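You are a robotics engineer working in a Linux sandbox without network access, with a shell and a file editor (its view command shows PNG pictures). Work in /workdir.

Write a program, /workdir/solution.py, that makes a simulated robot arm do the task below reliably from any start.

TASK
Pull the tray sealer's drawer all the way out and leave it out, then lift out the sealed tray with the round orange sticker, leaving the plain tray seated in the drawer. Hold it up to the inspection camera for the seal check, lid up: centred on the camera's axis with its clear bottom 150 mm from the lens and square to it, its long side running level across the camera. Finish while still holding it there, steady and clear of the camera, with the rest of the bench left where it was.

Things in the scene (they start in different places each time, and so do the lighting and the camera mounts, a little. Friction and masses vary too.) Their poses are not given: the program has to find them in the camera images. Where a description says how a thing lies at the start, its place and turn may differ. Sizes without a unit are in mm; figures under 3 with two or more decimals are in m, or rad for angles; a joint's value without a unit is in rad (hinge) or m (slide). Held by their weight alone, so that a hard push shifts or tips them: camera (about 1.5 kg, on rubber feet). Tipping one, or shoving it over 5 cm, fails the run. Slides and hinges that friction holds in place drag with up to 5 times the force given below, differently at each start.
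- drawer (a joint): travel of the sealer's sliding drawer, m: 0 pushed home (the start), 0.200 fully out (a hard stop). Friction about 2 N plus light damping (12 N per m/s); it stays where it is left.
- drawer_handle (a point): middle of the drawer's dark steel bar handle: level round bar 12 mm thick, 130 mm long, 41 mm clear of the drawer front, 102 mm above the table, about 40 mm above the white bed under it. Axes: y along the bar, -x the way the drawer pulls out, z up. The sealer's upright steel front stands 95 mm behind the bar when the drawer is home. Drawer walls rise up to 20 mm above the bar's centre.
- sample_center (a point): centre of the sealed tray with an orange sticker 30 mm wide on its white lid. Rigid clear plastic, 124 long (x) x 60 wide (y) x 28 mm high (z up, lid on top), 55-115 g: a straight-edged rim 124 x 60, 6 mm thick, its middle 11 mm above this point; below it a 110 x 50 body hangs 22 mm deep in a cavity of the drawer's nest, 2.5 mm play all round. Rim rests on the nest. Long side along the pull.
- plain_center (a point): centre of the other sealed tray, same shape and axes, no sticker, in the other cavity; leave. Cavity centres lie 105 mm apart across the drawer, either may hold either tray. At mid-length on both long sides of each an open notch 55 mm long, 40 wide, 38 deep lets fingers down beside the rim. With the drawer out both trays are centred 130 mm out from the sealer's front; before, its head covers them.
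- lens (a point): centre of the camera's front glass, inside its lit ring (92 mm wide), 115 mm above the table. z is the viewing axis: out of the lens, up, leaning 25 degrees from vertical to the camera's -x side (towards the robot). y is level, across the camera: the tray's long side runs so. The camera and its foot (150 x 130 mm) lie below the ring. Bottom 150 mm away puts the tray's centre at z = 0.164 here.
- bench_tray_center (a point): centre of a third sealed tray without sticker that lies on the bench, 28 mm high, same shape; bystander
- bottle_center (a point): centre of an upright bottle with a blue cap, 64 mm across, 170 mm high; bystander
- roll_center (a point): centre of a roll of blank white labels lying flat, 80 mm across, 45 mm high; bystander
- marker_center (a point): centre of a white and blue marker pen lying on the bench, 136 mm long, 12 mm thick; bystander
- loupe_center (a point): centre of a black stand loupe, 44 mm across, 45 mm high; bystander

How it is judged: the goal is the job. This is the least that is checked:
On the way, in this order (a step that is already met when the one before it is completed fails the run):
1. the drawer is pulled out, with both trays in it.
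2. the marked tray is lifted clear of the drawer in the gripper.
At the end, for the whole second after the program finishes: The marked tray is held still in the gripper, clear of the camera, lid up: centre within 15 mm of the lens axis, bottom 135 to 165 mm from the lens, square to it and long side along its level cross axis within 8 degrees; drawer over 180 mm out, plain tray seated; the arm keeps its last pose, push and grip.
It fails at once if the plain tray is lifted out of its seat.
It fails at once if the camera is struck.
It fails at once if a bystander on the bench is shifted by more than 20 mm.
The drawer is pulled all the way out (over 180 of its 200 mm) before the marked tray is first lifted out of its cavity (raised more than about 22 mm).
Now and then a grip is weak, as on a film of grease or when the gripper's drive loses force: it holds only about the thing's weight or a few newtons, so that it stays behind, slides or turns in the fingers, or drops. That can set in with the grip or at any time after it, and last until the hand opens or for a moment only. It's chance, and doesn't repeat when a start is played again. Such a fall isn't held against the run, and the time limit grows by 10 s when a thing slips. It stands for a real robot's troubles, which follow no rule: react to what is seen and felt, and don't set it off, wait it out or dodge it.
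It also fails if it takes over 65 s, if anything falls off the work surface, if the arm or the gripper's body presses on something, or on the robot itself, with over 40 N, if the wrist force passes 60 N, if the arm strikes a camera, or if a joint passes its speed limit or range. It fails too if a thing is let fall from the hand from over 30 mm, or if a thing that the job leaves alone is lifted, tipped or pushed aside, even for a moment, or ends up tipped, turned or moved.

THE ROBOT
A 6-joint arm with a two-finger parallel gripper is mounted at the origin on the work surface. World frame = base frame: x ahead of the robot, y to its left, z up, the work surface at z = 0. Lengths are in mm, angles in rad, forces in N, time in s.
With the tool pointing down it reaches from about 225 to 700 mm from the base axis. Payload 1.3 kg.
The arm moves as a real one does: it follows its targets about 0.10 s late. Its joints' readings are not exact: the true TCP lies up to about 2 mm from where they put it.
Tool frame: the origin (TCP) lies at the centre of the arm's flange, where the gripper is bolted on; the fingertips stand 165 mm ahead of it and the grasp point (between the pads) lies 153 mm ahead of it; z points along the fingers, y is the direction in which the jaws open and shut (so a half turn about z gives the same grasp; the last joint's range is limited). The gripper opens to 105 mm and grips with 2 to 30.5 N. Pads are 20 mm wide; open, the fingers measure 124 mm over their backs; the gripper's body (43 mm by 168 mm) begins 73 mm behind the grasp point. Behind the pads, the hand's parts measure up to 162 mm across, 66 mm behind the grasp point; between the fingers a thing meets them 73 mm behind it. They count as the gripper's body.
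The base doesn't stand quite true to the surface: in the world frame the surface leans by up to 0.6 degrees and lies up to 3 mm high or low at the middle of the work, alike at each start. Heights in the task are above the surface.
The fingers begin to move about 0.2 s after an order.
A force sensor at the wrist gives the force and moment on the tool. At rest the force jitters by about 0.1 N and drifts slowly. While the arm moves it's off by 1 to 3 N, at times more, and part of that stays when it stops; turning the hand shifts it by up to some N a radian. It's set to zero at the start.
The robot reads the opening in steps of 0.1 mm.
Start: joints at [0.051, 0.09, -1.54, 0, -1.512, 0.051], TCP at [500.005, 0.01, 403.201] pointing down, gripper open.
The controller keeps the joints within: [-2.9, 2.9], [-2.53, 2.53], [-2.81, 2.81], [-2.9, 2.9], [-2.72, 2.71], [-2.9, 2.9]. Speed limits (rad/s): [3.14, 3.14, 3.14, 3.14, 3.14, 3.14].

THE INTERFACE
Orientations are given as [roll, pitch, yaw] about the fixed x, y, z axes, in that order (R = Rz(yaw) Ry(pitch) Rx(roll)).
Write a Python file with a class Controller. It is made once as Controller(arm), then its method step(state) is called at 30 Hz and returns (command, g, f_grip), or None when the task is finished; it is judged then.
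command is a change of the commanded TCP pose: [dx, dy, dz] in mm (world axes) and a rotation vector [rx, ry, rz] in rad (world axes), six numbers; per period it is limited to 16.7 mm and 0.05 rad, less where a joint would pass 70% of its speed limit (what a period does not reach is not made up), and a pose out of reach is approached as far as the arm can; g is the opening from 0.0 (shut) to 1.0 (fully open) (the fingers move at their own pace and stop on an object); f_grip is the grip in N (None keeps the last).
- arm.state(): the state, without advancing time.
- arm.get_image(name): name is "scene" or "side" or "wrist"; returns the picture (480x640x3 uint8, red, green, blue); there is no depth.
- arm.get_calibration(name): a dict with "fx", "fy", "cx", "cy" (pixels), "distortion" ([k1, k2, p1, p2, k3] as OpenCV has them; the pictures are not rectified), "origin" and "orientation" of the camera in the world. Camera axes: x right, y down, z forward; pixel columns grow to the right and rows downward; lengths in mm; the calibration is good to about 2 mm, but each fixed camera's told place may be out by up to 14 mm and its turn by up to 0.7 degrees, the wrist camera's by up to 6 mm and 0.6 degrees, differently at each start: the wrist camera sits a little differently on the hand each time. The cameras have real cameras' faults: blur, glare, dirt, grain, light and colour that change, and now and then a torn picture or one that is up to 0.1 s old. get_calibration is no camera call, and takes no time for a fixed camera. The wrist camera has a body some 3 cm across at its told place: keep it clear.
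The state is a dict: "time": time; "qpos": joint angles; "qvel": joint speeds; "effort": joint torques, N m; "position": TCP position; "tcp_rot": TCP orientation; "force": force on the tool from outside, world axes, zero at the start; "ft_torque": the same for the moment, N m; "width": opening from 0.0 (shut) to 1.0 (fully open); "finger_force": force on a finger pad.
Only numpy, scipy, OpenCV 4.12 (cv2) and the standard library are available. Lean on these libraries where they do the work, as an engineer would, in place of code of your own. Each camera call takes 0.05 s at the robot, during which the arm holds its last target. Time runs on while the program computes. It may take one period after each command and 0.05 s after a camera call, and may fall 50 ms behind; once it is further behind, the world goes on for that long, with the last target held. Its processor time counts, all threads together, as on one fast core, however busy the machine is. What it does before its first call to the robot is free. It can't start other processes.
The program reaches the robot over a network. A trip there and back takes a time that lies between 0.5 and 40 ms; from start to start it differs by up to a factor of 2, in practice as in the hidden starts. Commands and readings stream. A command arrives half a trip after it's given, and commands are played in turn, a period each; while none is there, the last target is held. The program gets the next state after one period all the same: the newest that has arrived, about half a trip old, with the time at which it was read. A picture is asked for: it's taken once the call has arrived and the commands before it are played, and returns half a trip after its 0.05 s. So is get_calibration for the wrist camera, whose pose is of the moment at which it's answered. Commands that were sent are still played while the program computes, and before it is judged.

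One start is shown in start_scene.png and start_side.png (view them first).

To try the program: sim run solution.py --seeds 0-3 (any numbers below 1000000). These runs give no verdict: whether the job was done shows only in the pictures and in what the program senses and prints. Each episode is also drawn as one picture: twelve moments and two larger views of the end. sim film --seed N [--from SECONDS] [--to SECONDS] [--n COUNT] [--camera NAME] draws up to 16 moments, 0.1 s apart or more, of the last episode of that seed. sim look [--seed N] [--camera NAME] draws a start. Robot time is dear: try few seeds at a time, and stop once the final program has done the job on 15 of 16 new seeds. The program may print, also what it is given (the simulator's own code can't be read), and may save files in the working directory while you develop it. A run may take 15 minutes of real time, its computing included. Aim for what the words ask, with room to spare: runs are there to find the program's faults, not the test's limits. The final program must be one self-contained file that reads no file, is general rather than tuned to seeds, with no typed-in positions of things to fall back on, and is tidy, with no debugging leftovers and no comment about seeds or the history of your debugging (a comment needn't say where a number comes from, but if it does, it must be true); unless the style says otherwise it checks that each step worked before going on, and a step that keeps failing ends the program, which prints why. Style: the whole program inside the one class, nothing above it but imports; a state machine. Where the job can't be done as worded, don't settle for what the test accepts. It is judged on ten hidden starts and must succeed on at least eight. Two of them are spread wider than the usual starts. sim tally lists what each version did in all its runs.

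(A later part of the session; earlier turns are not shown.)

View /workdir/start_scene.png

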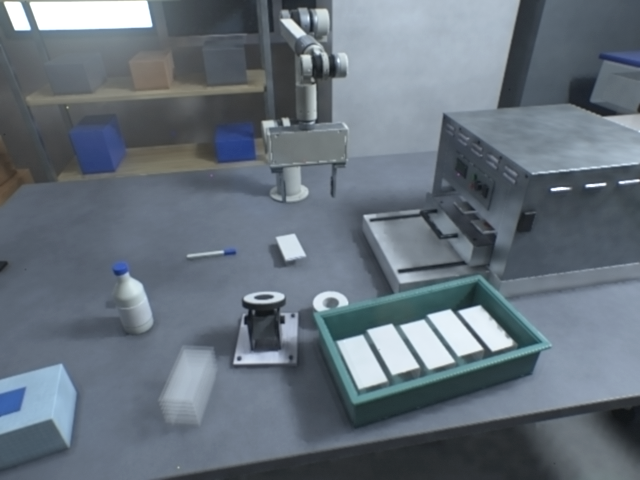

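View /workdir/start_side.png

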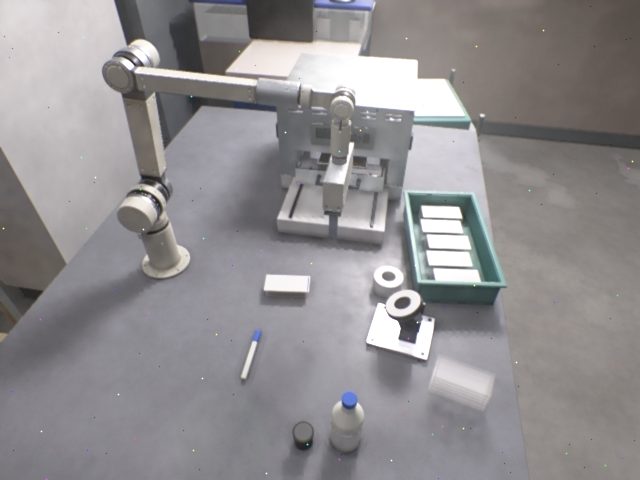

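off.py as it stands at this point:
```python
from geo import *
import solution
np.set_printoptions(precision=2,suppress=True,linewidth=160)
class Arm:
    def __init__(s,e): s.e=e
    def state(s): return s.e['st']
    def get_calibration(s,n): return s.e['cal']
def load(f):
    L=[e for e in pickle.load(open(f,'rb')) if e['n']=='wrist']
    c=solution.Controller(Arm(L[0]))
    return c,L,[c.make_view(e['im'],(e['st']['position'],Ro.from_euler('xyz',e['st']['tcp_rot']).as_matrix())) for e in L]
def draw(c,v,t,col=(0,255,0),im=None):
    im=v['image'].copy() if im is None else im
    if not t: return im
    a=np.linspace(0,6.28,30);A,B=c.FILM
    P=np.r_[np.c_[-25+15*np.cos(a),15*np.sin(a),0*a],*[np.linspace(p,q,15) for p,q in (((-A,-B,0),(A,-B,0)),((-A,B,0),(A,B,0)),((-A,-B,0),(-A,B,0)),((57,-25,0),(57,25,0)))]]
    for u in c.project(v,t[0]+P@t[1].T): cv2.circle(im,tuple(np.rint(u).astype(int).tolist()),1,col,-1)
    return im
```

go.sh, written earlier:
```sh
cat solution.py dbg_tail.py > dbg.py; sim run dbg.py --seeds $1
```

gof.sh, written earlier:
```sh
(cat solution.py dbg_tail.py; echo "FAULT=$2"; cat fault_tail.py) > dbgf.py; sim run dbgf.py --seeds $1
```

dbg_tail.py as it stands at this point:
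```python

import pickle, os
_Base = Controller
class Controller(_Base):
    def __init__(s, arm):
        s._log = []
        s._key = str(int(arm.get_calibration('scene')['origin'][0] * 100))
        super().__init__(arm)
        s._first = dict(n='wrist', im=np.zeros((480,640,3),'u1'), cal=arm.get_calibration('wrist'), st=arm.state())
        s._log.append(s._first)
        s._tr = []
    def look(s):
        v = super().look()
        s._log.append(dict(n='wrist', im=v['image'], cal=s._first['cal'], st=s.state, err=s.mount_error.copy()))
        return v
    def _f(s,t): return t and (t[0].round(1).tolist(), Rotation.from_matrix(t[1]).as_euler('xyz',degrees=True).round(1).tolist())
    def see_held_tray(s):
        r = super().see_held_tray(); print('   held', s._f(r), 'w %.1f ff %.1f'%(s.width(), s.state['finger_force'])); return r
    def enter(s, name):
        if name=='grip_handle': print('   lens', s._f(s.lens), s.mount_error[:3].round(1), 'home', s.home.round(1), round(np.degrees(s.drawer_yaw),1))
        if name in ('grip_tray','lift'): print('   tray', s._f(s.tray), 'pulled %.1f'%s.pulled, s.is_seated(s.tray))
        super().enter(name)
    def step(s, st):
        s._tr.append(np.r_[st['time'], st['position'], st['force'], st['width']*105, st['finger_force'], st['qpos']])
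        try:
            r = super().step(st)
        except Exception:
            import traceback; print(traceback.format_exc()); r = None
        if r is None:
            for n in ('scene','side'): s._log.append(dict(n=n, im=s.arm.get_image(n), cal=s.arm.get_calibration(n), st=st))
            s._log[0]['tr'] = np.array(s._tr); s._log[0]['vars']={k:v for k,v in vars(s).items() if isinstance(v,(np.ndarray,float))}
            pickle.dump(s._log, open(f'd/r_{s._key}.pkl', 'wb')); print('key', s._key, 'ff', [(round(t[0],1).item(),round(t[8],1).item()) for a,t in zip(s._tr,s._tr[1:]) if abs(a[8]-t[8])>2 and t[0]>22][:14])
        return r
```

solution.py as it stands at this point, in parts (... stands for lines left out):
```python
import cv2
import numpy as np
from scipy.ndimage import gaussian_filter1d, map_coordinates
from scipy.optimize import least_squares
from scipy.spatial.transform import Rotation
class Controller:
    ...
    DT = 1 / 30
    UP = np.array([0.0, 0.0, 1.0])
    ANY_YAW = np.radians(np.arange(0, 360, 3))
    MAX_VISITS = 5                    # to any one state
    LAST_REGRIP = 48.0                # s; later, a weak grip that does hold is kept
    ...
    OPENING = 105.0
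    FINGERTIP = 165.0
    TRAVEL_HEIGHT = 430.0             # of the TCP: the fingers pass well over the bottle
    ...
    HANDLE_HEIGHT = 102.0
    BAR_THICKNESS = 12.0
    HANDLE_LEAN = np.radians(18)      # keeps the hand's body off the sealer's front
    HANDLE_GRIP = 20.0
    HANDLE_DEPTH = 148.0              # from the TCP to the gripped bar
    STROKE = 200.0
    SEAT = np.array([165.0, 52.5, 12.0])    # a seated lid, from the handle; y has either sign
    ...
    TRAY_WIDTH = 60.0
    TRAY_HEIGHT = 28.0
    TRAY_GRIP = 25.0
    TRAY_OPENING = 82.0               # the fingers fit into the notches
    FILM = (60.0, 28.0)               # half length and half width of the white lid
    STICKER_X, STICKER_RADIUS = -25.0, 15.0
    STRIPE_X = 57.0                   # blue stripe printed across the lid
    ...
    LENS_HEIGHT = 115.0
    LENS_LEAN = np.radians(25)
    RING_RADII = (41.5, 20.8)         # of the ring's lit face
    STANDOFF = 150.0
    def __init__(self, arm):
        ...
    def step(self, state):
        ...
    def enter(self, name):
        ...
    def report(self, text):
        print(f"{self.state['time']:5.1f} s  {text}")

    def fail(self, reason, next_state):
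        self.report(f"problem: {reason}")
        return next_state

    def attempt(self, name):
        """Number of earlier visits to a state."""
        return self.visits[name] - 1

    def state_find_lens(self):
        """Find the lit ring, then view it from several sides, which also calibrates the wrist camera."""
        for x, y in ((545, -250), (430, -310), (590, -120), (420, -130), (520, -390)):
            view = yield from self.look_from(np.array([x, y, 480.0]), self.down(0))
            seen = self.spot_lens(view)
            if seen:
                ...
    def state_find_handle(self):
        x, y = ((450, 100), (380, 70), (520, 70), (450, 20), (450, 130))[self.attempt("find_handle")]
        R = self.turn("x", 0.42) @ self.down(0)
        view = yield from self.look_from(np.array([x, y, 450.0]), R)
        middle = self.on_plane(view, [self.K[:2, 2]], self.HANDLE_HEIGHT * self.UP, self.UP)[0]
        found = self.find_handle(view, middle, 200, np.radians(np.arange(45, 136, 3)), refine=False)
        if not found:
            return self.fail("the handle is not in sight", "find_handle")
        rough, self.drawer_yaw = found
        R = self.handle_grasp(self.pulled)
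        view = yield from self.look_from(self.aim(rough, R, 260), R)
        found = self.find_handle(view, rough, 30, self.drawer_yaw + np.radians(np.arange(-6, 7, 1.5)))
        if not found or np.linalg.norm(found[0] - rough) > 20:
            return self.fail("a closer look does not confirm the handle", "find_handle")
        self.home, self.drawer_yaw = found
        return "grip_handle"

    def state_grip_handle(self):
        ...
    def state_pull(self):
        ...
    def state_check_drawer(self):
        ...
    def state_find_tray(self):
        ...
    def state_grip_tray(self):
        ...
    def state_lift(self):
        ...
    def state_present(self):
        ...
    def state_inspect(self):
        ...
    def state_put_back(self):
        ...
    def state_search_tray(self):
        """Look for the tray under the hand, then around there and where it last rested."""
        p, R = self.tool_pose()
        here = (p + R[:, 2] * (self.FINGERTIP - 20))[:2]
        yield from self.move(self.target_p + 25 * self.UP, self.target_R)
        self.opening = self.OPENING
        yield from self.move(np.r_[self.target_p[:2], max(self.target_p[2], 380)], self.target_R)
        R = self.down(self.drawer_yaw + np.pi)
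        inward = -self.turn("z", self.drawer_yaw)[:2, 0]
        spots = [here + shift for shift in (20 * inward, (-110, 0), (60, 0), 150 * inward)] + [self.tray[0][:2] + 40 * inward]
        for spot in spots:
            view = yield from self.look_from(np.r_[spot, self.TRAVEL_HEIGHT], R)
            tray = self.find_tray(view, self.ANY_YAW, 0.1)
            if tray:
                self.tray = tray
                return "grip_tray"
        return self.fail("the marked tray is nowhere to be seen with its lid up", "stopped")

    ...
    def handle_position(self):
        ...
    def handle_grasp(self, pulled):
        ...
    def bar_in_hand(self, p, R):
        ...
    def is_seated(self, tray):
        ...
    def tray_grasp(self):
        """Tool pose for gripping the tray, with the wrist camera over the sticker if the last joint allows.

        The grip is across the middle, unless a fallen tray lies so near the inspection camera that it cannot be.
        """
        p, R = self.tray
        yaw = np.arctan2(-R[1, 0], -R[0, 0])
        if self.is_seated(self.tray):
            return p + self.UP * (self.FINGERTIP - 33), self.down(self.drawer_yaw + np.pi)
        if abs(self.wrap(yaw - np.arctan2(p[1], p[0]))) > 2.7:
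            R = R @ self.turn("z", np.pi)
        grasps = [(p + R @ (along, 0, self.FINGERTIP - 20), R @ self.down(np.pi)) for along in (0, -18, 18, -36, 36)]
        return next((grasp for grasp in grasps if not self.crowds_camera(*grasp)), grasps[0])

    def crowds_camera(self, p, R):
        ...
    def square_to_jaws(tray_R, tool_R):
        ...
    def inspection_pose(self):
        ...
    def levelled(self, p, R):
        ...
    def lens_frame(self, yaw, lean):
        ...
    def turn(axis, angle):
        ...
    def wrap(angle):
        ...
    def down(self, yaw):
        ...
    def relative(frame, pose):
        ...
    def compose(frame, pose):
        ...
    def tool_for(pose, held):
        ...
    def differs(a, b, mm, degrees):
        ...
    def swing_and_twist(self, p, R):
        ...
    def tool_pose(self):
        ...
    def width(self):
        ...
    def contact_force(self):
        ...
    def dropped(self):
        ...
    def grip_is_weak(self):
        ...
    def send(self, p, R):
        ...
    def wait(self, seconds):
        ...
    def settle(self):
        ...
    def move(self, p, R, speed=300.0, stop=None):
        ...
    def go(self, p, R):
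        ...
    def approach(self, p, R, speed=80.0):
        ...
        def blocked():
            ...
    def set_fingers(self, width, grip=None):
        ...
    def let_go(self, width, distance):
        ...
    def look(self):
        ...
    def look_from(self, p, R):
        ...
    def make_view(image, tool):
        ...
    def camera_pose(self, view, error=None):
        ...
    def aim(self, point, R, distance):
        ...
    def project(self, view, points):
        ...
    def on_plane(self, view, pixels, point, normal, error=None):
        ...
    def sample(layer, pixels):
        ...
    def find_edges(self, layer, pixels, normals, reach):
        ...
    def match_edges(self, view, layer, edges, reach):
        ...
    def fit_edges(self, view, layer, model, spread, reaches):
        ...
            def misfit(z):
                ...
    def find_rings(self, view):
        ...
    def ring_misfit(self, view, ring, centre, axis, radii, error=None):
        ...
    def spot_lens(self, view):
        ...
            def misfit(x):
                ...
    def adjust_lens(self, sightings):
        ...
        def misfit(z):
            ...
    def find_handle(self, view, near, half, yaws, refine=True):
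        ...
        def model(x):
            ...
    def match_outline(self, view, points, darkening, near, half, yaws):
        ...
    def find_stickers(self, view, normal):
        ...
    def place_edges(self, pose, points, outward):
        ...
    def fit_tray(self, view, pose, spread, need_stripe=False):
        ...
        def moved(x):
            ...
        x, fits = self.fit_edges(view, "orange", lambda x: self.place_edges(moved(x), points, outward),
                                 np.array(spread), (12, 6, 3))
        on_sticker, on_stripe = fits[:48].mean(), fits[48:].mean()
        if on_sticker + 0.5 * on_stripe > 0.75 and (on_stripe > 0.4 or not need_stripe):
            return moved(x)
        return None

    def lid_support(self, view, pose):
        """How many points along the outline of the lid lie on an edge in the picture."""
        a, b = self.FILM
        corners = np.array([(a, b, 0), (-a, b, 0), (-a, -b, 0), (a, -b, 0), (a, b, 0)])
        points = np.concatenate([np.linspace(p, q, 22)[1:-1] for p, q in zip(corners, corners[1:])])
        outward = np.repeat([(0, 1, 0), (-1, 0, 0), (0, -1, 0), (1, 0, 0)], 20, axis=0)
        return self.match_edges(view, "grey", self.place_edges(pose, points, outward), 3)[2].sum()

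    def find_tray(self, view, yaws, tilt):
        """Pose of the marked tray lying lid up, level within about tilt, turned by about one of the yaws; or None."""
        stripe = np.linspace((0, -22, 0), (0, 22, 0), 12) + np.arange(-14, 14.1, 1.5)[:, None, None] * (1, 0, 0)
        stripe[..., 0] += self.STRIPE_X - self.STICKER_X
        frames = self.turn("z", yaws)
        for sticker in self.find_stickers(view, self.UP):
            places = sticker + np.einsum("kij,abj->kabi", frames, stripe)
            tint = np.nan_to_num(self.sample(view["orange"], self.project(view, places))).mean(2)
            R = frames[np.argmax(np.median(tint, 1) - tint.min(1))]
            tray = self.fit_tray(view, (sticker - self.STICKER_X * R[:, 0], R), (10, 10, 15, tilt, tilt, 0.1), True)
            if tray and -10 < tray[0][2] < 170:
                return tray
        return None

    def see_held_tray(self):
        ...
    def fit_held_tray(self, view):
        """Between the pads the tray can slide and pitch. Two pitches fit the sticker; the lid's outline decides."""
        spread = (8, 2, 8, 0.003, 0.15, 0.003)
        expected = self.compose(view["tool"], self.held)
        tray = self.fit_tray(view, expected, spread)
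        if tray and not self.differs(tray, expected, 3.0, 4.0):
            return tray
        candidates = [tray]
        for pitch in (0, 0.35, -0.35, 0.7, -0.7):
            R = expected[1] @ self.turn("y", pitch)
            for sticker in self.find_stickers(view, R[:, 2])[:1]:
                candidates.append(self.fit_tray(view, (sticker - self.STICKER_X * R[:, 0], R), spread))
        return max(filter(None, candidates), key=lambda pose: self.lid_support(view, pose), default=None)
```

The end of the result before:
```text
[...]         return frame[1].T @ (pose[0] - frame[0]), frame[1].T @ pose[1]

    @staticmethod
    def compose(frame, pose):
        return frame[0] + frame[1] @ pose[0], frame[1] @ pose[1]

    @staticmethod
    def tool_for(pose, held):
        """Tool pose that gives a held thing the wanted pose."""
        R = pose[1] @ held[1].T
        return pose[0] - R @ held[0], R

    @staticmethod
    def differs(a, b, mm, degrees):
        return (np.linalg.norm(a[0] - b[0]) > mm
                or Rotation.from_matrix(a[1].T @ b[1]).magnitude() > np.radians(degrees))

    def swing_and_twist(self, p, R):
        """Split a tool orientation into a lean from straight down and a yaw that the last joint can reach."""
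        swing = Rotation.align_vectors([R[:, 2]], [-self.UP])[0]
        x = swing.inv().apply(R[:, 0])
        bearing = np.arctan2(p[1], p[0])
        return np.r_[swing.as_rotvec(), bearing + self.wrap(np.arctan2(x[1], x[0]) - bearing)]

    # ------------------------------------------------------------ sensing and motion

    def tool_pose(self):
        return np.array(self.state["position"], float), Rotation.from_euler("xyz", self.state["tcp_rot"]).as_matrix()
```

```bash
cd /workdir; python3 - <<'E'
from off import *
c,L,V=load('d/r_136523.pkl');c.mount_error=L[-1]['err']
for v,e in zip(V,L):
    if 28<e['st']['time']<54:
        t=c.find_tray(v,c.ANY_YAW,0.1)
        if not t: continue
        print(round(e['st']['time'],1))
        lev=c.turn('z',np.arctan2(t[1][1,0],t[1][0,0]))
        for roll in (0,.3,-.3):
            r=c.fit_tray(v,(t[0],lev@c.turn('x',roll)),(5,5,10,.1,.1,.04))
            print('  ',roll,r and (r[0],Ro.from_matrix(r[1]).as_euler('xyz',degrees=True),c.lid_support(v,r)))
E
```

```bash
cd /workdir; sed -i "s/if isinstance(v,(np.ndarray,float))}/if isinstance(v,(np.ndarray,float,tuple))}/" dbg_tail.py
cat > ver.py <<'E'
from off import *
import sys,io,contextlib
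ims=[]
for f in sys.argv[1:]:
    L=pickle.load(open(f,'rb'));v=L[0]['vars']
    if 'held' not in v: continue
    C=solution.Controller;st=L[-1]['st'];tool=(st['position'],Ro.from_euler('xyz',st['tcp_rot']).as_matrix())
    t=C.compose(tool,v['held']);rel=C.relative(v['lens'],t)
    print(f,'lid in lens frame',rel[0],Ro.from_matrix(rel[1]).as_euler('xyz',degrees=True))
    a=np.linspace(0,6.28,20)
    for e in L[-2:]:
        P=np.r_[v['lens'][0]+np.c_[41.5*np.cos(a),41.5*np.sin(a),0*a]@v['lens'][1].T,t[0]+np.r_[np.c_[-25+15*np.cos(a),15*np.sin(a),0*a][::2],[[x,y,0] for x in(-62,62) for y in(-30,30)]]@t[1].T]
        uv=proj(e,P);m=((uv.max(0)+uv.min(0))/2).astype(int)-60
        im=cv2.resize(cv2.getRectSubPix(e['im'],(120,120),(m[0]+59.5,m[1]+59.5)),None,fx=4,fy=4,interpolation=cv2.INTER_CUBIC)
        for u in (uv-m+.5)*4: cv2.circle(im,tuple(u.astype(int).tolist()),2,(0,255,0),-1)
        ims.append(im)
mont(ims,'m.png',4)
E
mv d/r_* old/; sh go.sh 30-33 | grep -e seed -e peaks -e problem -e done -e stopped -e key; python3 ver.py d/r_*
```

View /workdir/m.png

```text
  0.0 s  find_lens
28.8
   0 (array([ 421.89, -132.64,   18.8 ]), array([-16.42,  -2.77,  82.93]), np.int64(80))
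   0.3 (array([ 421.94, -132.67,   18.91]), array([-16.5 ,  -2.79,  82.83]), np.int64(80))
   -0.3 (array([ 422.01, -132.78,   19.24]), array([-16.84,  -2.69,  82.7 ]), np.int64(80))
30.2
   0 (array([ 422.63, -134.97,   27.55]), array([-10.62,   0.16,  84.58]), np.int64(73))
   0.3 (array([ 422.61, -134.97,   27.55]), array([-10.47,   0.18,  84.62]), np.int64(73))
   -0.3 (array([ 423.4 , -135.05,   27.6 ]), array([-15.49,  -0.37,  82.76]), np.int64(80))
35.3
   0 (array([ 420.39, -134.73,   19.08]), array([14.39, -7.53, 88.58]), np.int64(61))
   0.3 (array([ 420.31, -134.74,   19.58]), array([15.74, -6.94, 88.84]), np.int64(61))
   -0.3 (array([ 422.59, -135.03,   22.94]), array([-16.77,  -2.76,  83.07]), np.int64(75))
36.5
   0 (array([ 420.55, -134.29,   27.49]), array([-15.65,  -0.09,  82.58]), np.int64(80))
   0.3 (array([ 420.54, -134.29,   27.49]), array([-15.64,  -0.08,  82.61]), np.int64(80))
   -0.3 (array([ 420.62, -134.32,   27.59]), array([-15.76,  -0.06,  82.52]), np.int64(80))
42.7
   0 (array([ 420.66, -134.75,   19.53]), array([13.96, -7.13, 88.34]), np.int64(62))
   0.3 (array([ 420.56, -134.76,   20.02]), array([15.33, -6.51, 88.64]), np.int64(60))
   -0.3 (array([ 422.82, -135.05,   23.18]), array([-17.23,  -2.64,  82.81]), np.int64(79))
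44.0
   0 (array([ 420.47, -134.28,   27.27]), array([-15.51,  -0.15,  82.74]), np.int64(80))
   0.3 (array([ 420.42, -134.27,   27.24]), array([-15.49,  -0.14,  82.84]), np.int64(80))
   -0.3 (array([ 420.56, -134.31,   27.41]), array([-15.65,  -0.12,  82.64]), np.int64(80))
50.1
   0 (array([ 420.71, -134.72,   19.38]), array([13.22, -7.15, 88.27]), np.int64(58))
   0.3 (array([ 420.58, -134.73,   19.98]), array([14.94, -6.43, 88.62]), np.int64(59))
   -0.3 (array([ 422.63, -134.95,   22.2 ]), array([-16.32,  -3.36,  83.26]), np.int64(79))
51.4
   0 (array([ 420.56, -134.3 ,   27.34]), array([-15.59,  -0.17,  82.68]), np.int64(80))
   0.3 (array([ 420.55, -134.3 ,   27.33]), array([-15.59,  -0.16,  82.7 ]), np.int64(80))
   -0.3 (array([ 420.62, -134.33,   27.44]), array([-15.7 ,  -0.14,  82.61]), np.int64(80))
```

```text
seed 30: ran (31.37 s, 0.08 s of it while the program computed)
  peaks (forces smoothed over 0.04 s; joint_speed as a share of its limit): {'wrist_N': 15.73, 'joint_speed': 0.51}
     29.9 s  done
    key 136388 ff [(24.0, 25.1)]
seed 31: ran (31.42 s, 0.15 s of it while the program computed)
  peaks (forces smoothed over 0.04 s; joint_speed as a share of its limit): {'wrist_N': 17.16, 'joint_speed': 0.51}
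     29.9 s  done
    key 136758 ff [(24.1, 25.1)]
seed 32: ran (32.42 s, 0.25 s of it while the program computed)
  peaks (forces smoothed over 0.04 s; joint_speed as a share of its limit): {'wrist_N': 13.4, 'joint_speed': 0.54}
     30.9 s  done
    key 138852 ff [(24.5, 25.0)]
seed 33: ran (32.33 s, 0.46 s of it while the program computed)
  peaks (forces smoothed over 0.04 s; joint_speed as a share of its limit): {'wrist_N': 15.99, 'joint_speed': 0.56}
     30.9 s  done
    key 137579 ff [(24.8, 25.0)]
seed 30 drawn, picture: /workdir/pics/film_40_30.png
seed 31 drawn, picture: /workdir/pics/film_40_31.png
seed 32 drawn, picture: /workdir/pics/film_40_32.png
seed 33 drawn, picture: /workdir/pics/film_40_33.png
d/r_136388.pkl lid in lens frame [  0.75  -0.29 178.99] [-0.    0.01 90.01]
d/r_136758.pkl lid in lens frame [  0.85  -0.55 179.14] [ 0.05  0.84 90.02]
d/r_137579.pkl lid in lens frame [  0.85  -0.39 179.23] [ 0.04  0.14 90.01]
d/r_138852.pkl lid in lens frame [  0.62  -0.49 179.05] [ 0.05 -0.2  90.  ]
```

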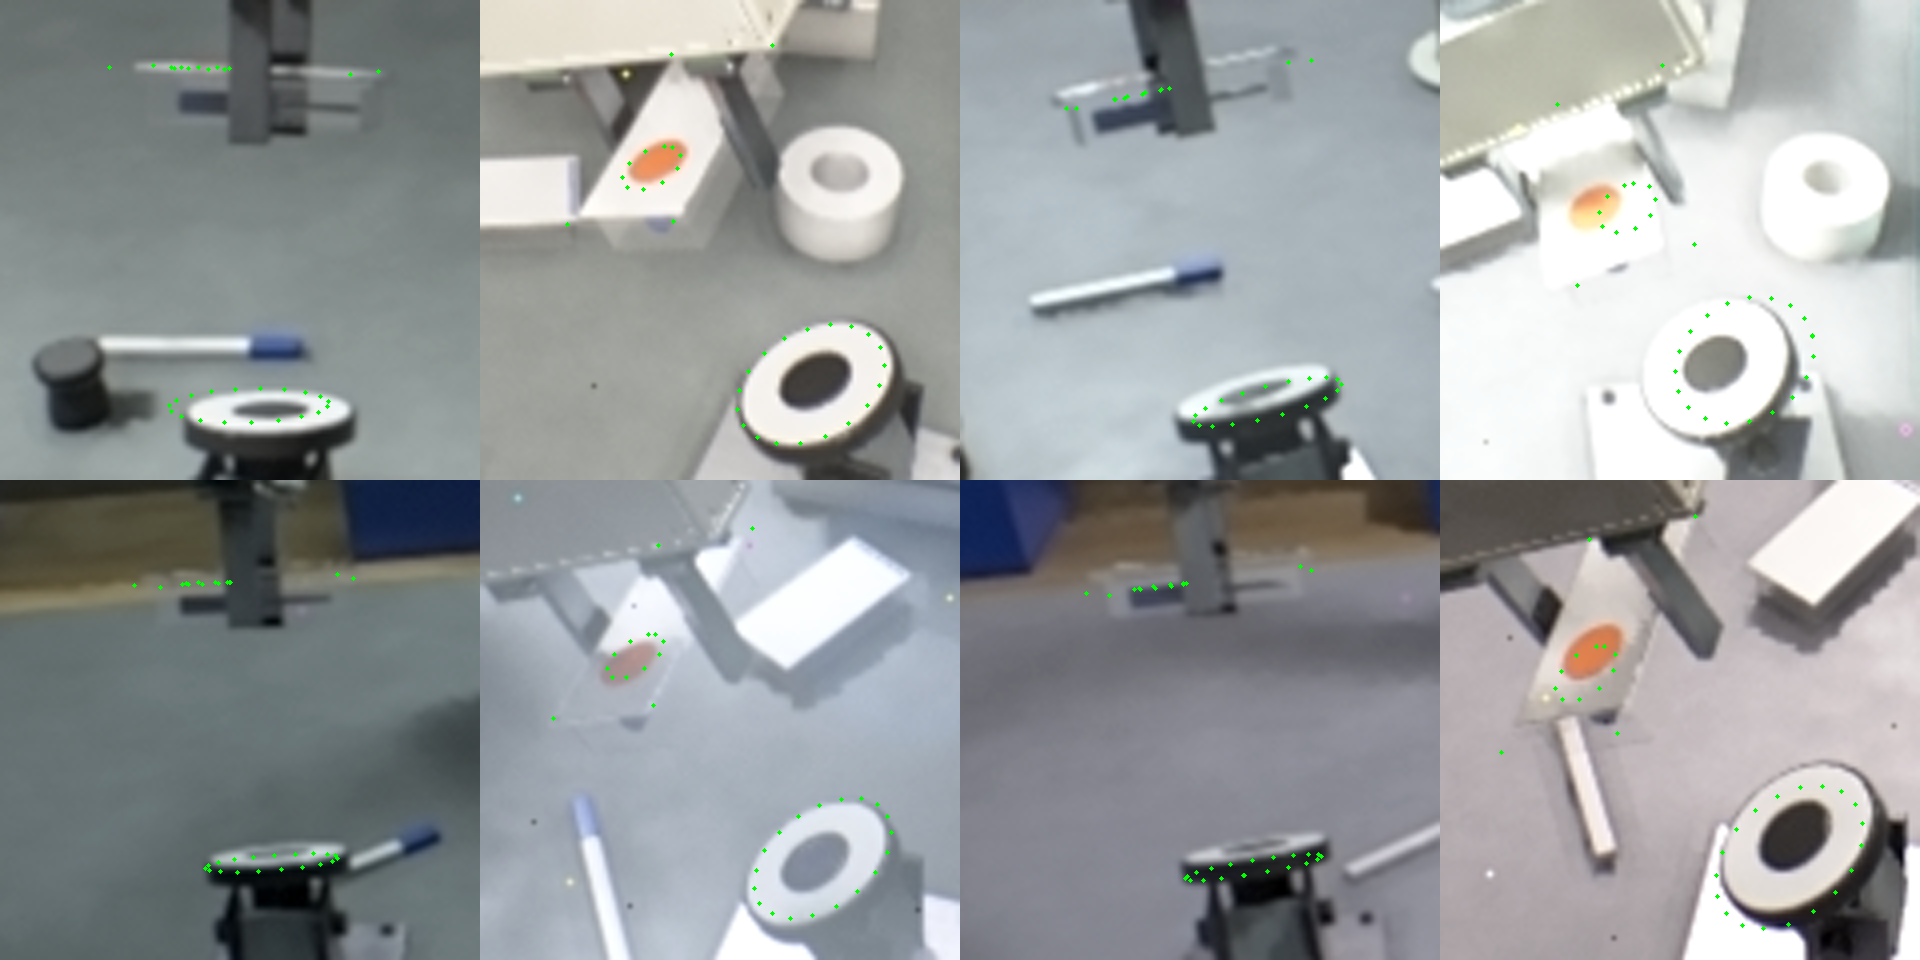

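```bash
cd /workdir; python3 - <<'E'
s=open('solution.py').read()
def rep(a,b):
    global s
    assert s.count(a)==1,a
    s=s.replace(a,b)
rep('''        grasps = [(p + R @ (along, 0, self.FINGERTIP - 20), R @ self.down(np.pi)) for along in (0, -18, 18, -36, 36)]
''','''        bench = self.home[2] - self.HANDLE_HEIGHT
        depth = np.clip(p[2] - bench - 4 - 51 * abs(R[2, 1]), 11, 20)     # the lower fingertip stays off the bench
        grasps = [(p + R @ (along, 0, self.FINGERTIP - depth), R @ self.down(np.pi)) for along in (0, -18, 18, -36, 36)]
''')
rep('''            tray = self.fit_tray(view, (sticker - self.STICKER_X * R[:, 0], R), (10, 10, 15, tilt, tilt, 0.1), True)
''','''            starts = [(sticker - self.STICKER_X * R[:, 0], R @ self.turn("x", k * tilt)) for k in (0, 3, -3)]
            tray = self.best_tray(view, [self.fit_tray(view, start, (10, 10, 15, tilt, tilt, 0.1), need_stripe=True)
                                         for start in starts])
''')
rep('''        return max(filter(None, candidates), key=lambda pose: self.lid_support(view, pose), default=None)
''','''        return self.best_tray(view, candidates)
''')
rep('''    def lid_support(self, view, pose):
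        """How many points along the outline of the lid lie on an edge in the picture."""
''','''    def best_tray(self, view, candidates):
        """Mirrored tilts fit the sticker alike: take the pose whose lid's outline lies best on edges, if any."""
''')
rep('''        return self.match_edges(view, "grey", self.place_edges(pose, points, outward), 3)[2].sum()
''','''
        def support(pose):
            return self.match_edges(view, "grey", self.place_edges(pose, points, outward), 3)[2].sum()

        return max(filter(None, candidates), key=support, default=None)
''')
rep('''"""Between the pads the tray can slide and pitch. Two pitches fit the sticker; the lid's outline decides."""''','''"""Pose of the tray between the pads, where it can only slide and pitch; or None."""''')
rep('''    def attempt(self, name):
        """Number of earlier visits to a state."""
        return self.visits[name] - 1

''','')
rep('[self.attempt("find_handle")]','[self.visits["find_handle"] - 1]')
rep('''        spots = [here + shift for shift in (20 * inward, (-110, 0), (60, 0), 150 * inward)] + [self.tray[0][:2] + 40 * inward]
        for spot in spots:''','''        around = [here + shift for shift in (20 * outward, (-110, 0), (60, 0), 150 * outward)]
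        for spot in around + [self.tray[0][:2] + 40 * outward]:''')
rep('inward = -self.turn','outward = -self.turn')
open('solution.py','w').write(s)
E
sh gof.sh 25 "('present',1.3,80,0.35)" | grep -v -e drawn -e printed -e find_ -e handle -e held; sed -n '440,$p' solution.py; awk 'length>120' solution.py
```

```text
seed 25: ran (39.71 s, 0.36 s of it while the program computed)
  peaks (forces smoothed over 0.04 s; joint_speed as a share of its limit): {'wrist_N': 15.54, 'joint_speed': 0.54}
       lens ([509.0, -193.7, 112.2], [0.0, -25.0, -4.4]) [1.  3.3 2.5] home [433.3 255.3  98.1] 88.1
     13.7 s  pull
       tray ([378.8, 221.8, 107.9], [-0.0, -0.2, 88.9]) pulled 200.0 True
     20.5 s  grip_tray
       tray ([379.3, 221.5, 111.2], [-0.0, -0.5, 88.1]) pulled 200.0 True
     24.1 s  lift
     25.8 s  present
     27.9 s  problem: the tray fell on the way
     27.9 s  search_tray
       tray ([411.7, -133.1, 14.5], [2.4, -5.5, 84.7]) pulled 200.0 False
     28.9 s  grip_tray
       tray ([412.7, -135.6, 26.9], [2.8, 1.0, 84.2]) pulled 200.0 False
     33.5 s  lift
     35.4 s  present
     37.6 s  inspect
     38.2 s  done
    key 136523 ff [(23.9, 25.0), (27.4, 0.0), (33.3, 25.0)]
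1 run
        return self.state["width"] * self.OPENING

    def contact_force(self):
        return self.state["force"] - self.rest_force

    def dropped(self):
        return self.width() < self.TRAY_WIDTH - 14

    def grip_is_weak(self):
        return self.state["finger_force"] < 0.4 * self.TRAY_GRIP

    def send(self, p, R):
        command = np.r_[p - self.target_p, Rotation.from_matrix(R @ self.target_R.T).as_rotvec()]
        self.target_p, self.target_R = p, R
        return command, self.opening / self.OPENING, self.grip

    def wait(self, seconds):
        for _ in range(round(seconds / self.DT)):
            yield self.send(self.target_p, self.target_R)

    def settle(self):
        """Wait until the arm is at rest, and has been for as long as a picture can be old."""
        yield from self.wait(0.2)
        for _ in range(20):
            if np.abs(self.state["qvel"]).max() < 0.015:
                break
            yield from self.wait(self.DT)
        yield from self.wait(0.1)
        if self.differs(self.tool_pose(), (self.target_p, self.target_R), 6.0, 1.5):
            self.target_p, self.target_R = self.tool_pose()     # the arm could not follow

    def move(self, p, R, speed=300.0, stop=None):
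        """Smooth straight move; False if stop() cut it short."""
        p0, turn0 = self.target_p, self.swing_and_twist(self.target_p, self.target_R)
        change = self.swing_and_twist(p, R) - turn0
        length, angle = np.linalg.norm(p - p0), np.linalg.norm(change)
        if length < 0.1 and angle < 0.001:
            return True
        seconds = max(np.pi / 2 * length / speed, np.pi / 2 * angle / 1.3, np.sqrt(length / 200), np.sqrt(angle), 0.2)
        for phase in np.linspace(0, np.pi, int(seconds / self.DT) + 2)[1:]:
            if stop is not None and stop():
                return False
            share = (1 - np.cos(phase)) / 2
            turn = turn0 + share * change
            yield self.send(p0 + share * (p - p0), Rotation.from_rotvec(turn[:3]).as_matrix() @ self.down(turn[3]))
        return True

    def go(self, p, R):
        yield from self.move(p, R)
        yield from self.settle()

    def approach(self, p, R, speed=80.0):
        """Slow move from rest that gives up on contact; True if it arrived freely."""
        self.rest_force = np.array(self.state["force"])

        def blocked():
            return np.linalg.norm(self.contact_force()) > 8

        if (yield from self.move(p, R, speed, blocked)):
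            yield from self.wait(0.2)
            if not blocked():
                return True
        yield self.send(self.tool_pose()[0], self.target_R)
        return False

    def set_fingers(self, width, grip=None):
        """Order an opening and wait until the fingers have reached it or come to a stop."""
        self.opening, self.grip = width, grip or self.grip
        for count in range(30):
            before = self.width()
            if abs(before - width) < 1:
                break
            yield from self.wait(0.1)
            if count >= 4 and abs(self.width() - before) < 0.15:
                break

    def let_go(self, width, distance):
        yield from self.set_fingers(width)
        yield from self.move(self.target_p - distance * self.target_R[:, 2], self.target_R)

    # ------------------------------------------------------------ wrist camera

    def look(self):
        return self.make_view(self.arm.get_image("wrist"), self.tool_pose())

    def look_from(self, p, R):
        yield from self.go(p, R)
        return self.look()

    @staticmethod
    def make_view(image, tool):
        """A picture as two layers, brightness and orange-against-blue, with the tool's pose."""
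        colour = cv2.GaussianBlur(image.astype(np.float32), (0, 0), 0.8)
        grey = cv2.cvtColor(colour, cv2.COLOR_RGB2GRAY)
        orange = 300 * (colour[..., 0] - colour[..., 2]) / (3 * grey + 40)
        return {"image": image, "grey": grey, "orange": orange - np.median(orange[::8, ::8]), "tool": tool}

    def camera_pose(self, view, error=None):
        error = self.mount_error if error is None else error
        mount = (self.mount[0] + error[:3], self.mount[1] @ Rotation.from_rotvec(error[3:]).as_matrix())
        return self.compose(view["tool"], mount)

    def aim(self, point, R, distance):
        """TCP position from which the wrist camera sees a point just above the middle of its picture."""
        return point - R @ (self.mount[0] + self.mount[1] @ (distance * np.array([0, -0.07, 1])))

    def project(self, view, points):
        origin, R = self.camera_pose(view)
        local = (points.reshape(-1, 3) - origin) @ R
        local /= np.maximum(local[:, 2:], 1.0)
        local[:, :2] = np.clip(local[:, :2], -0.9, 0.9)         # where the distortion model holds
        pixels = cv2.projectPoints(local, np.zeros(3), np.zeros(3), self.K, self.distortion)[0]
        return pixels.reshape(*points.shape[:-1], 2)

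    def on_plane(self, view, pixels, point, normal, error=None):
        origin, R = self.camera_pose(view, error)
        xy = cv2.undistortPoints(np.array(pixels, float).reshape(-1, 1, 2), self.K, self.distortion)[:, 0]
        rays = np.c_[xy, np.ones(len(xy))] @ R.T
        return origin + rays * ((point - origin) @ normal / (rays @ normal))[:, None]

    @staticmethod
    def sample(layer, pixels):
        return map_coordinates(layer, [pixels[..., 1], pixels[..., 0]], order=1, cval=np.nan)

    def find_edges(self, layer, pixels, normals, reach):
        """The steepest fall of a layer along each normal: its pixel and its slope."""
        steps = np.arange(-reach - 1, reach + 1.01, 0.5)
        profile = self.sample(layer, pixels[:, None] + normals[:, None] * steps[:, None])
        fall = np.nan_to_num(-2 * gaussian_filter1d(profile, 1.0, axis=1, order=1, mode="nearest"))
        best = np.argmax(fall[:, 1:-1], 1) + 1
        a, b, c = (fall[np.arange(len(best)), best + k] for k in (-1, 0, 1))
        shift = np.clip(0.5 * (c - a) / np.maximum(2 * b - a - c, 1e-6), -1, 1)
        return pixels + normals * (steps[best] + 0.5 * shift)[:, None], np.where((b >= a) & (b >= c), b, 0)

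    def match_edges(self, view, layer, edges, reach):
        """Look for edges (points, tangents, directions in which the layer falls): pixels, normals, which were seen."""
        points, tangents, outward = edges
        pixels = self.project(view, points)
        along = self.project(view, points + tangents) - pixels
        normals = along[:, ::-1] * (1, -1) / np.maximum(np.linalg.norm(along, axis=1), 1e-6)[:, None]
        normals *= np.sign(np.sum(normals * (self.project(view, points + outward) - pixels), 1))[:, None]
        found, slope = self.find_edges(view[layer], pixels, normals, reach)
        return found, normals, slope > 1.5

    def fit_edges(self, view, layer, model, spread, reaches):
        """Fit the edges model(x) to a layer, with the prior x = 0 +- spread. Returns x and which points fit."""
        z = np.zeros(len(spread))
        for reach in reaches:
            found, normals, seen = self.match_edges(view, layer, model(z * spread), reach)

            def misfit(z):
                gap = np.sum((self.project(view, model(z * spread)[0]) - found) * normals, 1)
                return np.r_[gap * seen, 0.7 * z]

            fit = least_squares(misfit, z, loss="soft_l1", f_scale=0.5, max_nfev=8)
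            z = fit.x
        return z * spread, seen & (np.abs(fit.fun[:len(seen)]) < 1.5)

    # ------------------------------------------------------------ seeing the lens

    def find_rings(self, view):
        """Bright elliptical rings with a dark middle, each as [outer, inner] edge pixels."""
        angles = np.linspace(0, 2 * np.pi, 48, endpoint=False)
        circle = np.c_[np.cos(angles), np.sin(angles)]
        rings, centres = [], []
        for level in range(240, 60, -15):
            mask = (view["grey"] > level).astype(np.uint8)
            contours, tree = cv2.findContours(mask, cv2.RETR_CCOMP, cv2.CHAIN_APPROX_NONE)
            for hole, (_, _, _, parent) in zip(contours, tree[0] if contours else []):
                if parent < 0 or not 50 < len(hole) < 500:
                    continue
                pair = (contours[parent], hole)
                ellipses = [cv2.fitEllipse(contour) for contour in pair]
                areas = [np.pi / 4 * size[0] * size[1] for _, size, _ in ellipses]
                centre = np.array(ellipses[0][0])
                if (any(abs(cv2.contourArea(contour) - area) > 0.04 * area for contour, area in zip(pair, areas))
                        or not 0.15 * areas[0] < areas[1] < 0.4 * areas[0]
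                        or np.linalg.norm(centre - ellipses[1][0]) > 0.08 * ellipses[0][1][1]
                        or any(np.linalg.norm(centre - other) < 15 for other in centres)):
                    continue
                ring = []
                for (middle, size, angle), sign in zip(ellipses, (1, -1)):
                    spin = self.turn("z", np.radians(angle))[:2, :2]
                    normals = (circle / size) @ spin.T
                    normals *= sign / np.linalg.norm(normals, axis=1)[:, None]
                    pixels, slope = self.find_edges(view["grey"], middle + (circle * size / 2) @ spin.T, normals, 3)
                    ring.append(pixels[slope > 4])
                if min(map(len, ring)) > 36:
                    centres.append(centre)
                    rings.append(ring)
        return rings

    def ring_misfit(self, view, ring, centre, axis, radii, error=None):
        return np.concatenate([np.linalg.norm(self.on_plane(view, edge, centre, axis, error) - centre, axis=1) - radius
                               for edge, radius in zip(ring, radii)])

    def spot_lens(self, view):
        """The ring with the lit ring's size, lean and height, as (edges, centre, yaw), or None."""
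        best, best_cost = None, 1.2
        for ring in self.find_rings(view):
            def misfit(x):
                return self.ring_misfit(view, ring, x[:3], self.lens_frame(x[3], self.LENS_LEAN)[:, 2], self.RING_RADII)

            start = self.on_plane(view, ring[0], self.LENS_HEIGHT * self.UP, self.UP).mean(0)
            fit = least_squares(misfit, np.r_[start, np.arctan2(start[1], start[0]) / 2], max_nfev=20)
            cost = np.sqrt(np.mean(fit.fun ** 2))
            if cost < best_cost and abs(fit.x[2] - self.LENS_HEIGHT) < 25:
                best, best_cost = (ring, fit.x[:3], fit.x[3]), cost
        return best

    def adjust_lens(self, sightings):
        """Fit the lens's pose and the wrist camera's mounting error to all views; False if they disagree."""
        centre = np.mean([seen[1] for _, seen in sightings], axis=0)
        yaw = np.median([seen[2] for _, seen in sightings])
        prior = np.r_[centre[:2], self.LENS_HEIGHT, yaw, self.LENS_LEAN, self.RING_RADII, np.zeros(6)]
        spread = np.r_[50, 50, 2.0, 1.0, 0.008, 0.2, 0.2, [3.0] * 3, [0.005] * 3]
        count = len(prior)

        def misfit(z):
            x = prior + z[:count] * spread
            axis = self.lens_frame(x[3], x[4])[:, 2]
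            arm_errors = 0.6 * z[count:].reshape(-1, 3)
            return np.concatenate([z] + [self.ring_misfit(view, seen[0], x[:3] + error, axis, x[5:7], x[7:]) / 0.4
                                         for (view, seen), error in zip(sightings, arm_errors)])

        fit = least_squares(misfit, np.zeros(count + 3 * len(sightings)), loss="soft_l1", f_scale=2.0, max_nfev=15)
        if np.abs(fit.x).max() > 5 or np.median(np.abs(fit.fun)) > 1.5:
            return False
        x = prior + fit.x[:count] * spread
        self.lens, self.mount_error = (x[:3], self.lens_frame(x[3], x[4])), x[7:]
        return True

    # ------------------------------------------------------------ seeing the handle

    def find_handle(self, view, near, half, yaws, refine=True):
        """Middle and yaw of the handle, a dark U of bar and posts, within half of near; or None."""
        core = np.r_[np.linspace((0, -56, 0), (0, 56, 0), 24),
                     np.linspace((12, -65, 0), (36, -65, 0), 6), np.linspace((12, 65, 0), (36, 65, 0), 6)]
        axes = np.repeat([(0, 1, 0), (1, 0, 0)], (24, 12), axis=0)
        core, axes = np.r_[core, core], np.r_[axes, -axes]      # each rod has two sides
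        radius = self.BAR_THICKNESS / 2
        sides = np.cross(axes, self.UP)
        score, centre, yaw = self.match_outline(view, core + radius * sides, -sides, near, half, yaws)
        if score < 0.45:
            return None
        if not refine:
            return centre, yaw
        eye = self.camera_pose(view)[0]

        def model(x):
            R = self.turn("z", yaw + x[3])
            points, tangents = centre + x[:3] + core @ R.T, axes @ R.T
            side = np.cross(tangents, eye - points)
            side /= np.linalg.norm(side, axis=1)[:, None]
            return points + radius * side, tangents, -side

        x, fits = self.fit_edges(view, "grey", model, np.array([5, 5, 1.5, 0.05]), (4, 2))
        return (centre + x[:3], yaw + x[3]) if fits.mean() > 0.65 else None

    def match_outline(self, view, points, darkening, near, half, yaws):
        """Best (score, place, yaw) of a level outline within half of near, by the directions of its edges."""
        cell = 2.0
        margin, span = int(np.linalg.norm(points, axis=1).max() / cell) + 2, int(half / cell)
        axis = cell * np.arange(-span - margin, span + margin + 1)
        grid = near + np.dstack([*np.meshgrid(axis, axis), np.zeros((len(axis), len(axis)))])
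        flat = cv2.GaussianBlur(np.log(self.sample(view["grey"], self.project(view, grid)) + 15), (3, 3), 0.7)
        fall = np.nan_to_num(np.array([cv2.Sobel(flat, cv2.CV_32F, *d, scale=-1 / 8) for d in ((1, 0), (0, 1))]))
        fall /= np.hypot(*fall) + 0.04
        size = 2 * span + 1
        best = (-1.0, None, None)
        for yaw in yaws:
            R = self.turn("z", yaw)[:2]
            total = np.zeros((size, size), np.float32)
            for (i, j), (nx, ny) in zip(np.rint(points @ R.T / cell).astype(int) + margin, (darkening @ R.T).tolist()):
                total += nx * fall[0, j:j + size, i:i + size] + ny * fall[1, j:j + size, i:i + size]
            _, score, _, (i, j) = cv2.minMaxLoc(total / len(points))
            if score > best[0]:
                best = (score, grid[j + margin, i + margin], yaw)
        return best

    # ------------------------------------------------------------ seeing the tray

    def find_stickers(self, view, normal):
        """Centres of round orange patches, largest first, placed by their size in planes of the given normal."""
        red, green, blue = cv2.split(cv2.blur(view["image"], (3, 3)).astype(np.float32))
        reddish = red - green > 0.6 * (green - blue)
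        eye = self.camera_pose(view)[0]
        centres = []
        for level in (40, 25, 60):
            mask = ((view["orange"] > level) & reddish).astype(np.uint8)
            mask = cv2.morphologyEx(mask, cv2.MORPH_OPEN, np.ones((3, 3), np.uint8))
            contours = cv2.findContours(mask, cv2.RETR_EXTERNAL, cv2.CHAIN_APPROX_NONE)[0]
            for contour in sorted(contours, key=cv2.contourArea, reverse=True)[:3]:
                if cv2.contourArea(contour) < 250:
                    break
                outline = self.on_plane(view, contour, eye - 100 * normal, normal) - eye
                middle = (outline.max(0) + outline.min(0)) / 2
                radii = np.linalg.norm(outline - middle, axis=1)
                centre = eye + middle * self.STICKER_RADIUS / np.median(radii)
                if radii.std() < 0.15 * radii.mean() and all(np.linalg.norm(centre - c) > 15 for c in centres):
                    centres.append(centre)
        return centres

    def place_edges(self, pose, points, outward):
        p, R = pose
        return p + points @ R.T, np.cross(self.UP, outward) @ R.T, outward @ R.T

    def fit_tray(self, view, pose, spread, need_stripe=False):
        """Refine a tray's pose on the edges of its sticker and stripe; None if they do not fit."""
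        angles = np.linspace(0, 2 * np.pi, 48, endpoint=False)
        radial = np.c_[np.cos(angles), np.sin(angles), 0 * angles]
        stripe = np.linspace((self.STRIPE_X, -22, 0), (self.STRIPE_X, 22, 0), 10)
        across = np.tile((1.0, 0, 0), (10, 1))
        points = np.r_[(self.STICKER_X, 0, 0) + self.STICKER_RADIUS * radial, stripe - 1.6 * across, stripe + 1.6 * across]
        outward = np.r_[radial, across, -across]

        def moved(x):
            return self.compose(pose, (x[:3], Rotation.from_rotvec(x[3:]).as_matrix()))

        x, fits = self.fit_edges(view, "orange", lambda x: self.place_edges(moved(x), points, outward),
                                 np.array(spread), (12, 6, 3))
        on_sticker, on_stripe = fits[:48].mean(), fits[48:].mean()
        if on_sticker + 0.5 * on_stripe > 0.75 and (on_stripe > 0.4 or not need_stripe):
            return moved(x)
        return None

    def best_tray(self, view, candidates):
        """Mirrored tilts fit the sticker alike: take the pose whose lid's outline lies best on edges, if any."""
        a, b = self.FILM
        corners = np.array([(a, b, 0), (-a, b, 0), (-a, -b, 0), (a, -b, 0), (a, b, 0)])
        points = np.concatenate([np.linspace(p, q, 22)[1:-1] for p, q in zip(corners, corners[1:])])
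        outward = np.repeat([(0, 1, 0), (-1, 0, 0), (0, -1, 0), (1, 0, 0)], 20, axis=0)

        def support(pose):
            return self.match_edges(view, "grey", self.place_edges(pose, points, outward), 3)[2].sum()

        return max(filter(None, candidates), key=support, default=None)

    def find_tray(self, view, yaws, tilt):
        """Pose of the marked tray lying lid up, level within about tilt, turned by about one of the yaws; or None."""
        stripe = np.linspace((0, -22, 0), (0, 22, 0), 12) + np.arange(-14, 14.1, 1.5)[:, None, None] * (1, 0, 0)
        stripe[..., 0] += self.STRIPE_X - self.STICKER_X
        frames = self.turn("z", yaws)
        for sticker in self.find_stickers(view, self.UP):
            places = sticker + np.einsum("kij,abj->kabi", frames, stripe)
            tint = np.nan_to_num(self.sample(view["orange"], self.project(view, places))).mean(2)
            R = frames[np.argmax(np.median(tint, 1) - tint.min(1))]
            starts = [(sticker - self.STICKER_X * R[:, 0], R @ self.turn("x", k * tilt)) for k in (0, 3, -3)]
            tray = self.best_tray(view, [self.fit_tray(view, start, (10, 10, 15, tilt, tilt, 0.1), need_stripe=True)
                                         for start in starts])
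            if tray and -10 < tray[0][2] < 170:
                return tray
        return None

    def see_held_tray(self):
        """Pose of the gripped tray in the tool frame, or None."""
        for _ in range(2):
            view = self.look()
            tray = self.fit_held_tray(view)
            if tray:
                return self.relative(view["tool"], tray)
        return None

    def fit_held_tray(self, view):
        """Pose of the tray between the pads, where it can only slide and pitch; or None."""
        spread = (8, 2, 8, 0.003, 0.15, 0.003)
        expected = self.compose(view["tool"], self.held)
        tray = self.fit_tray(view, expected, spread)
        if tray and not self.differs(tray, expected, 3.0, 4.0):
            return tray
        candidates = [tray]
        for pitch in (0, 0.35, -0.35, 0.7, -0.7):
            R = expected[1] @ self.turn("y", pitch)
            for sticker in self.find_stickers(view, R[:, 2])[:1]:
                candidates.append(self.fit_tray(view, (sticker - self.STICKER_X * R[:, 0], R), spread))
        return self.best_tray(view, candidates)
        points = np.r_[(self.STICKER_X, 0, 0) + self.STICKER_RADIUS * radial, stripe - 1.6 * across, stripe + 1.6 * across]
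```

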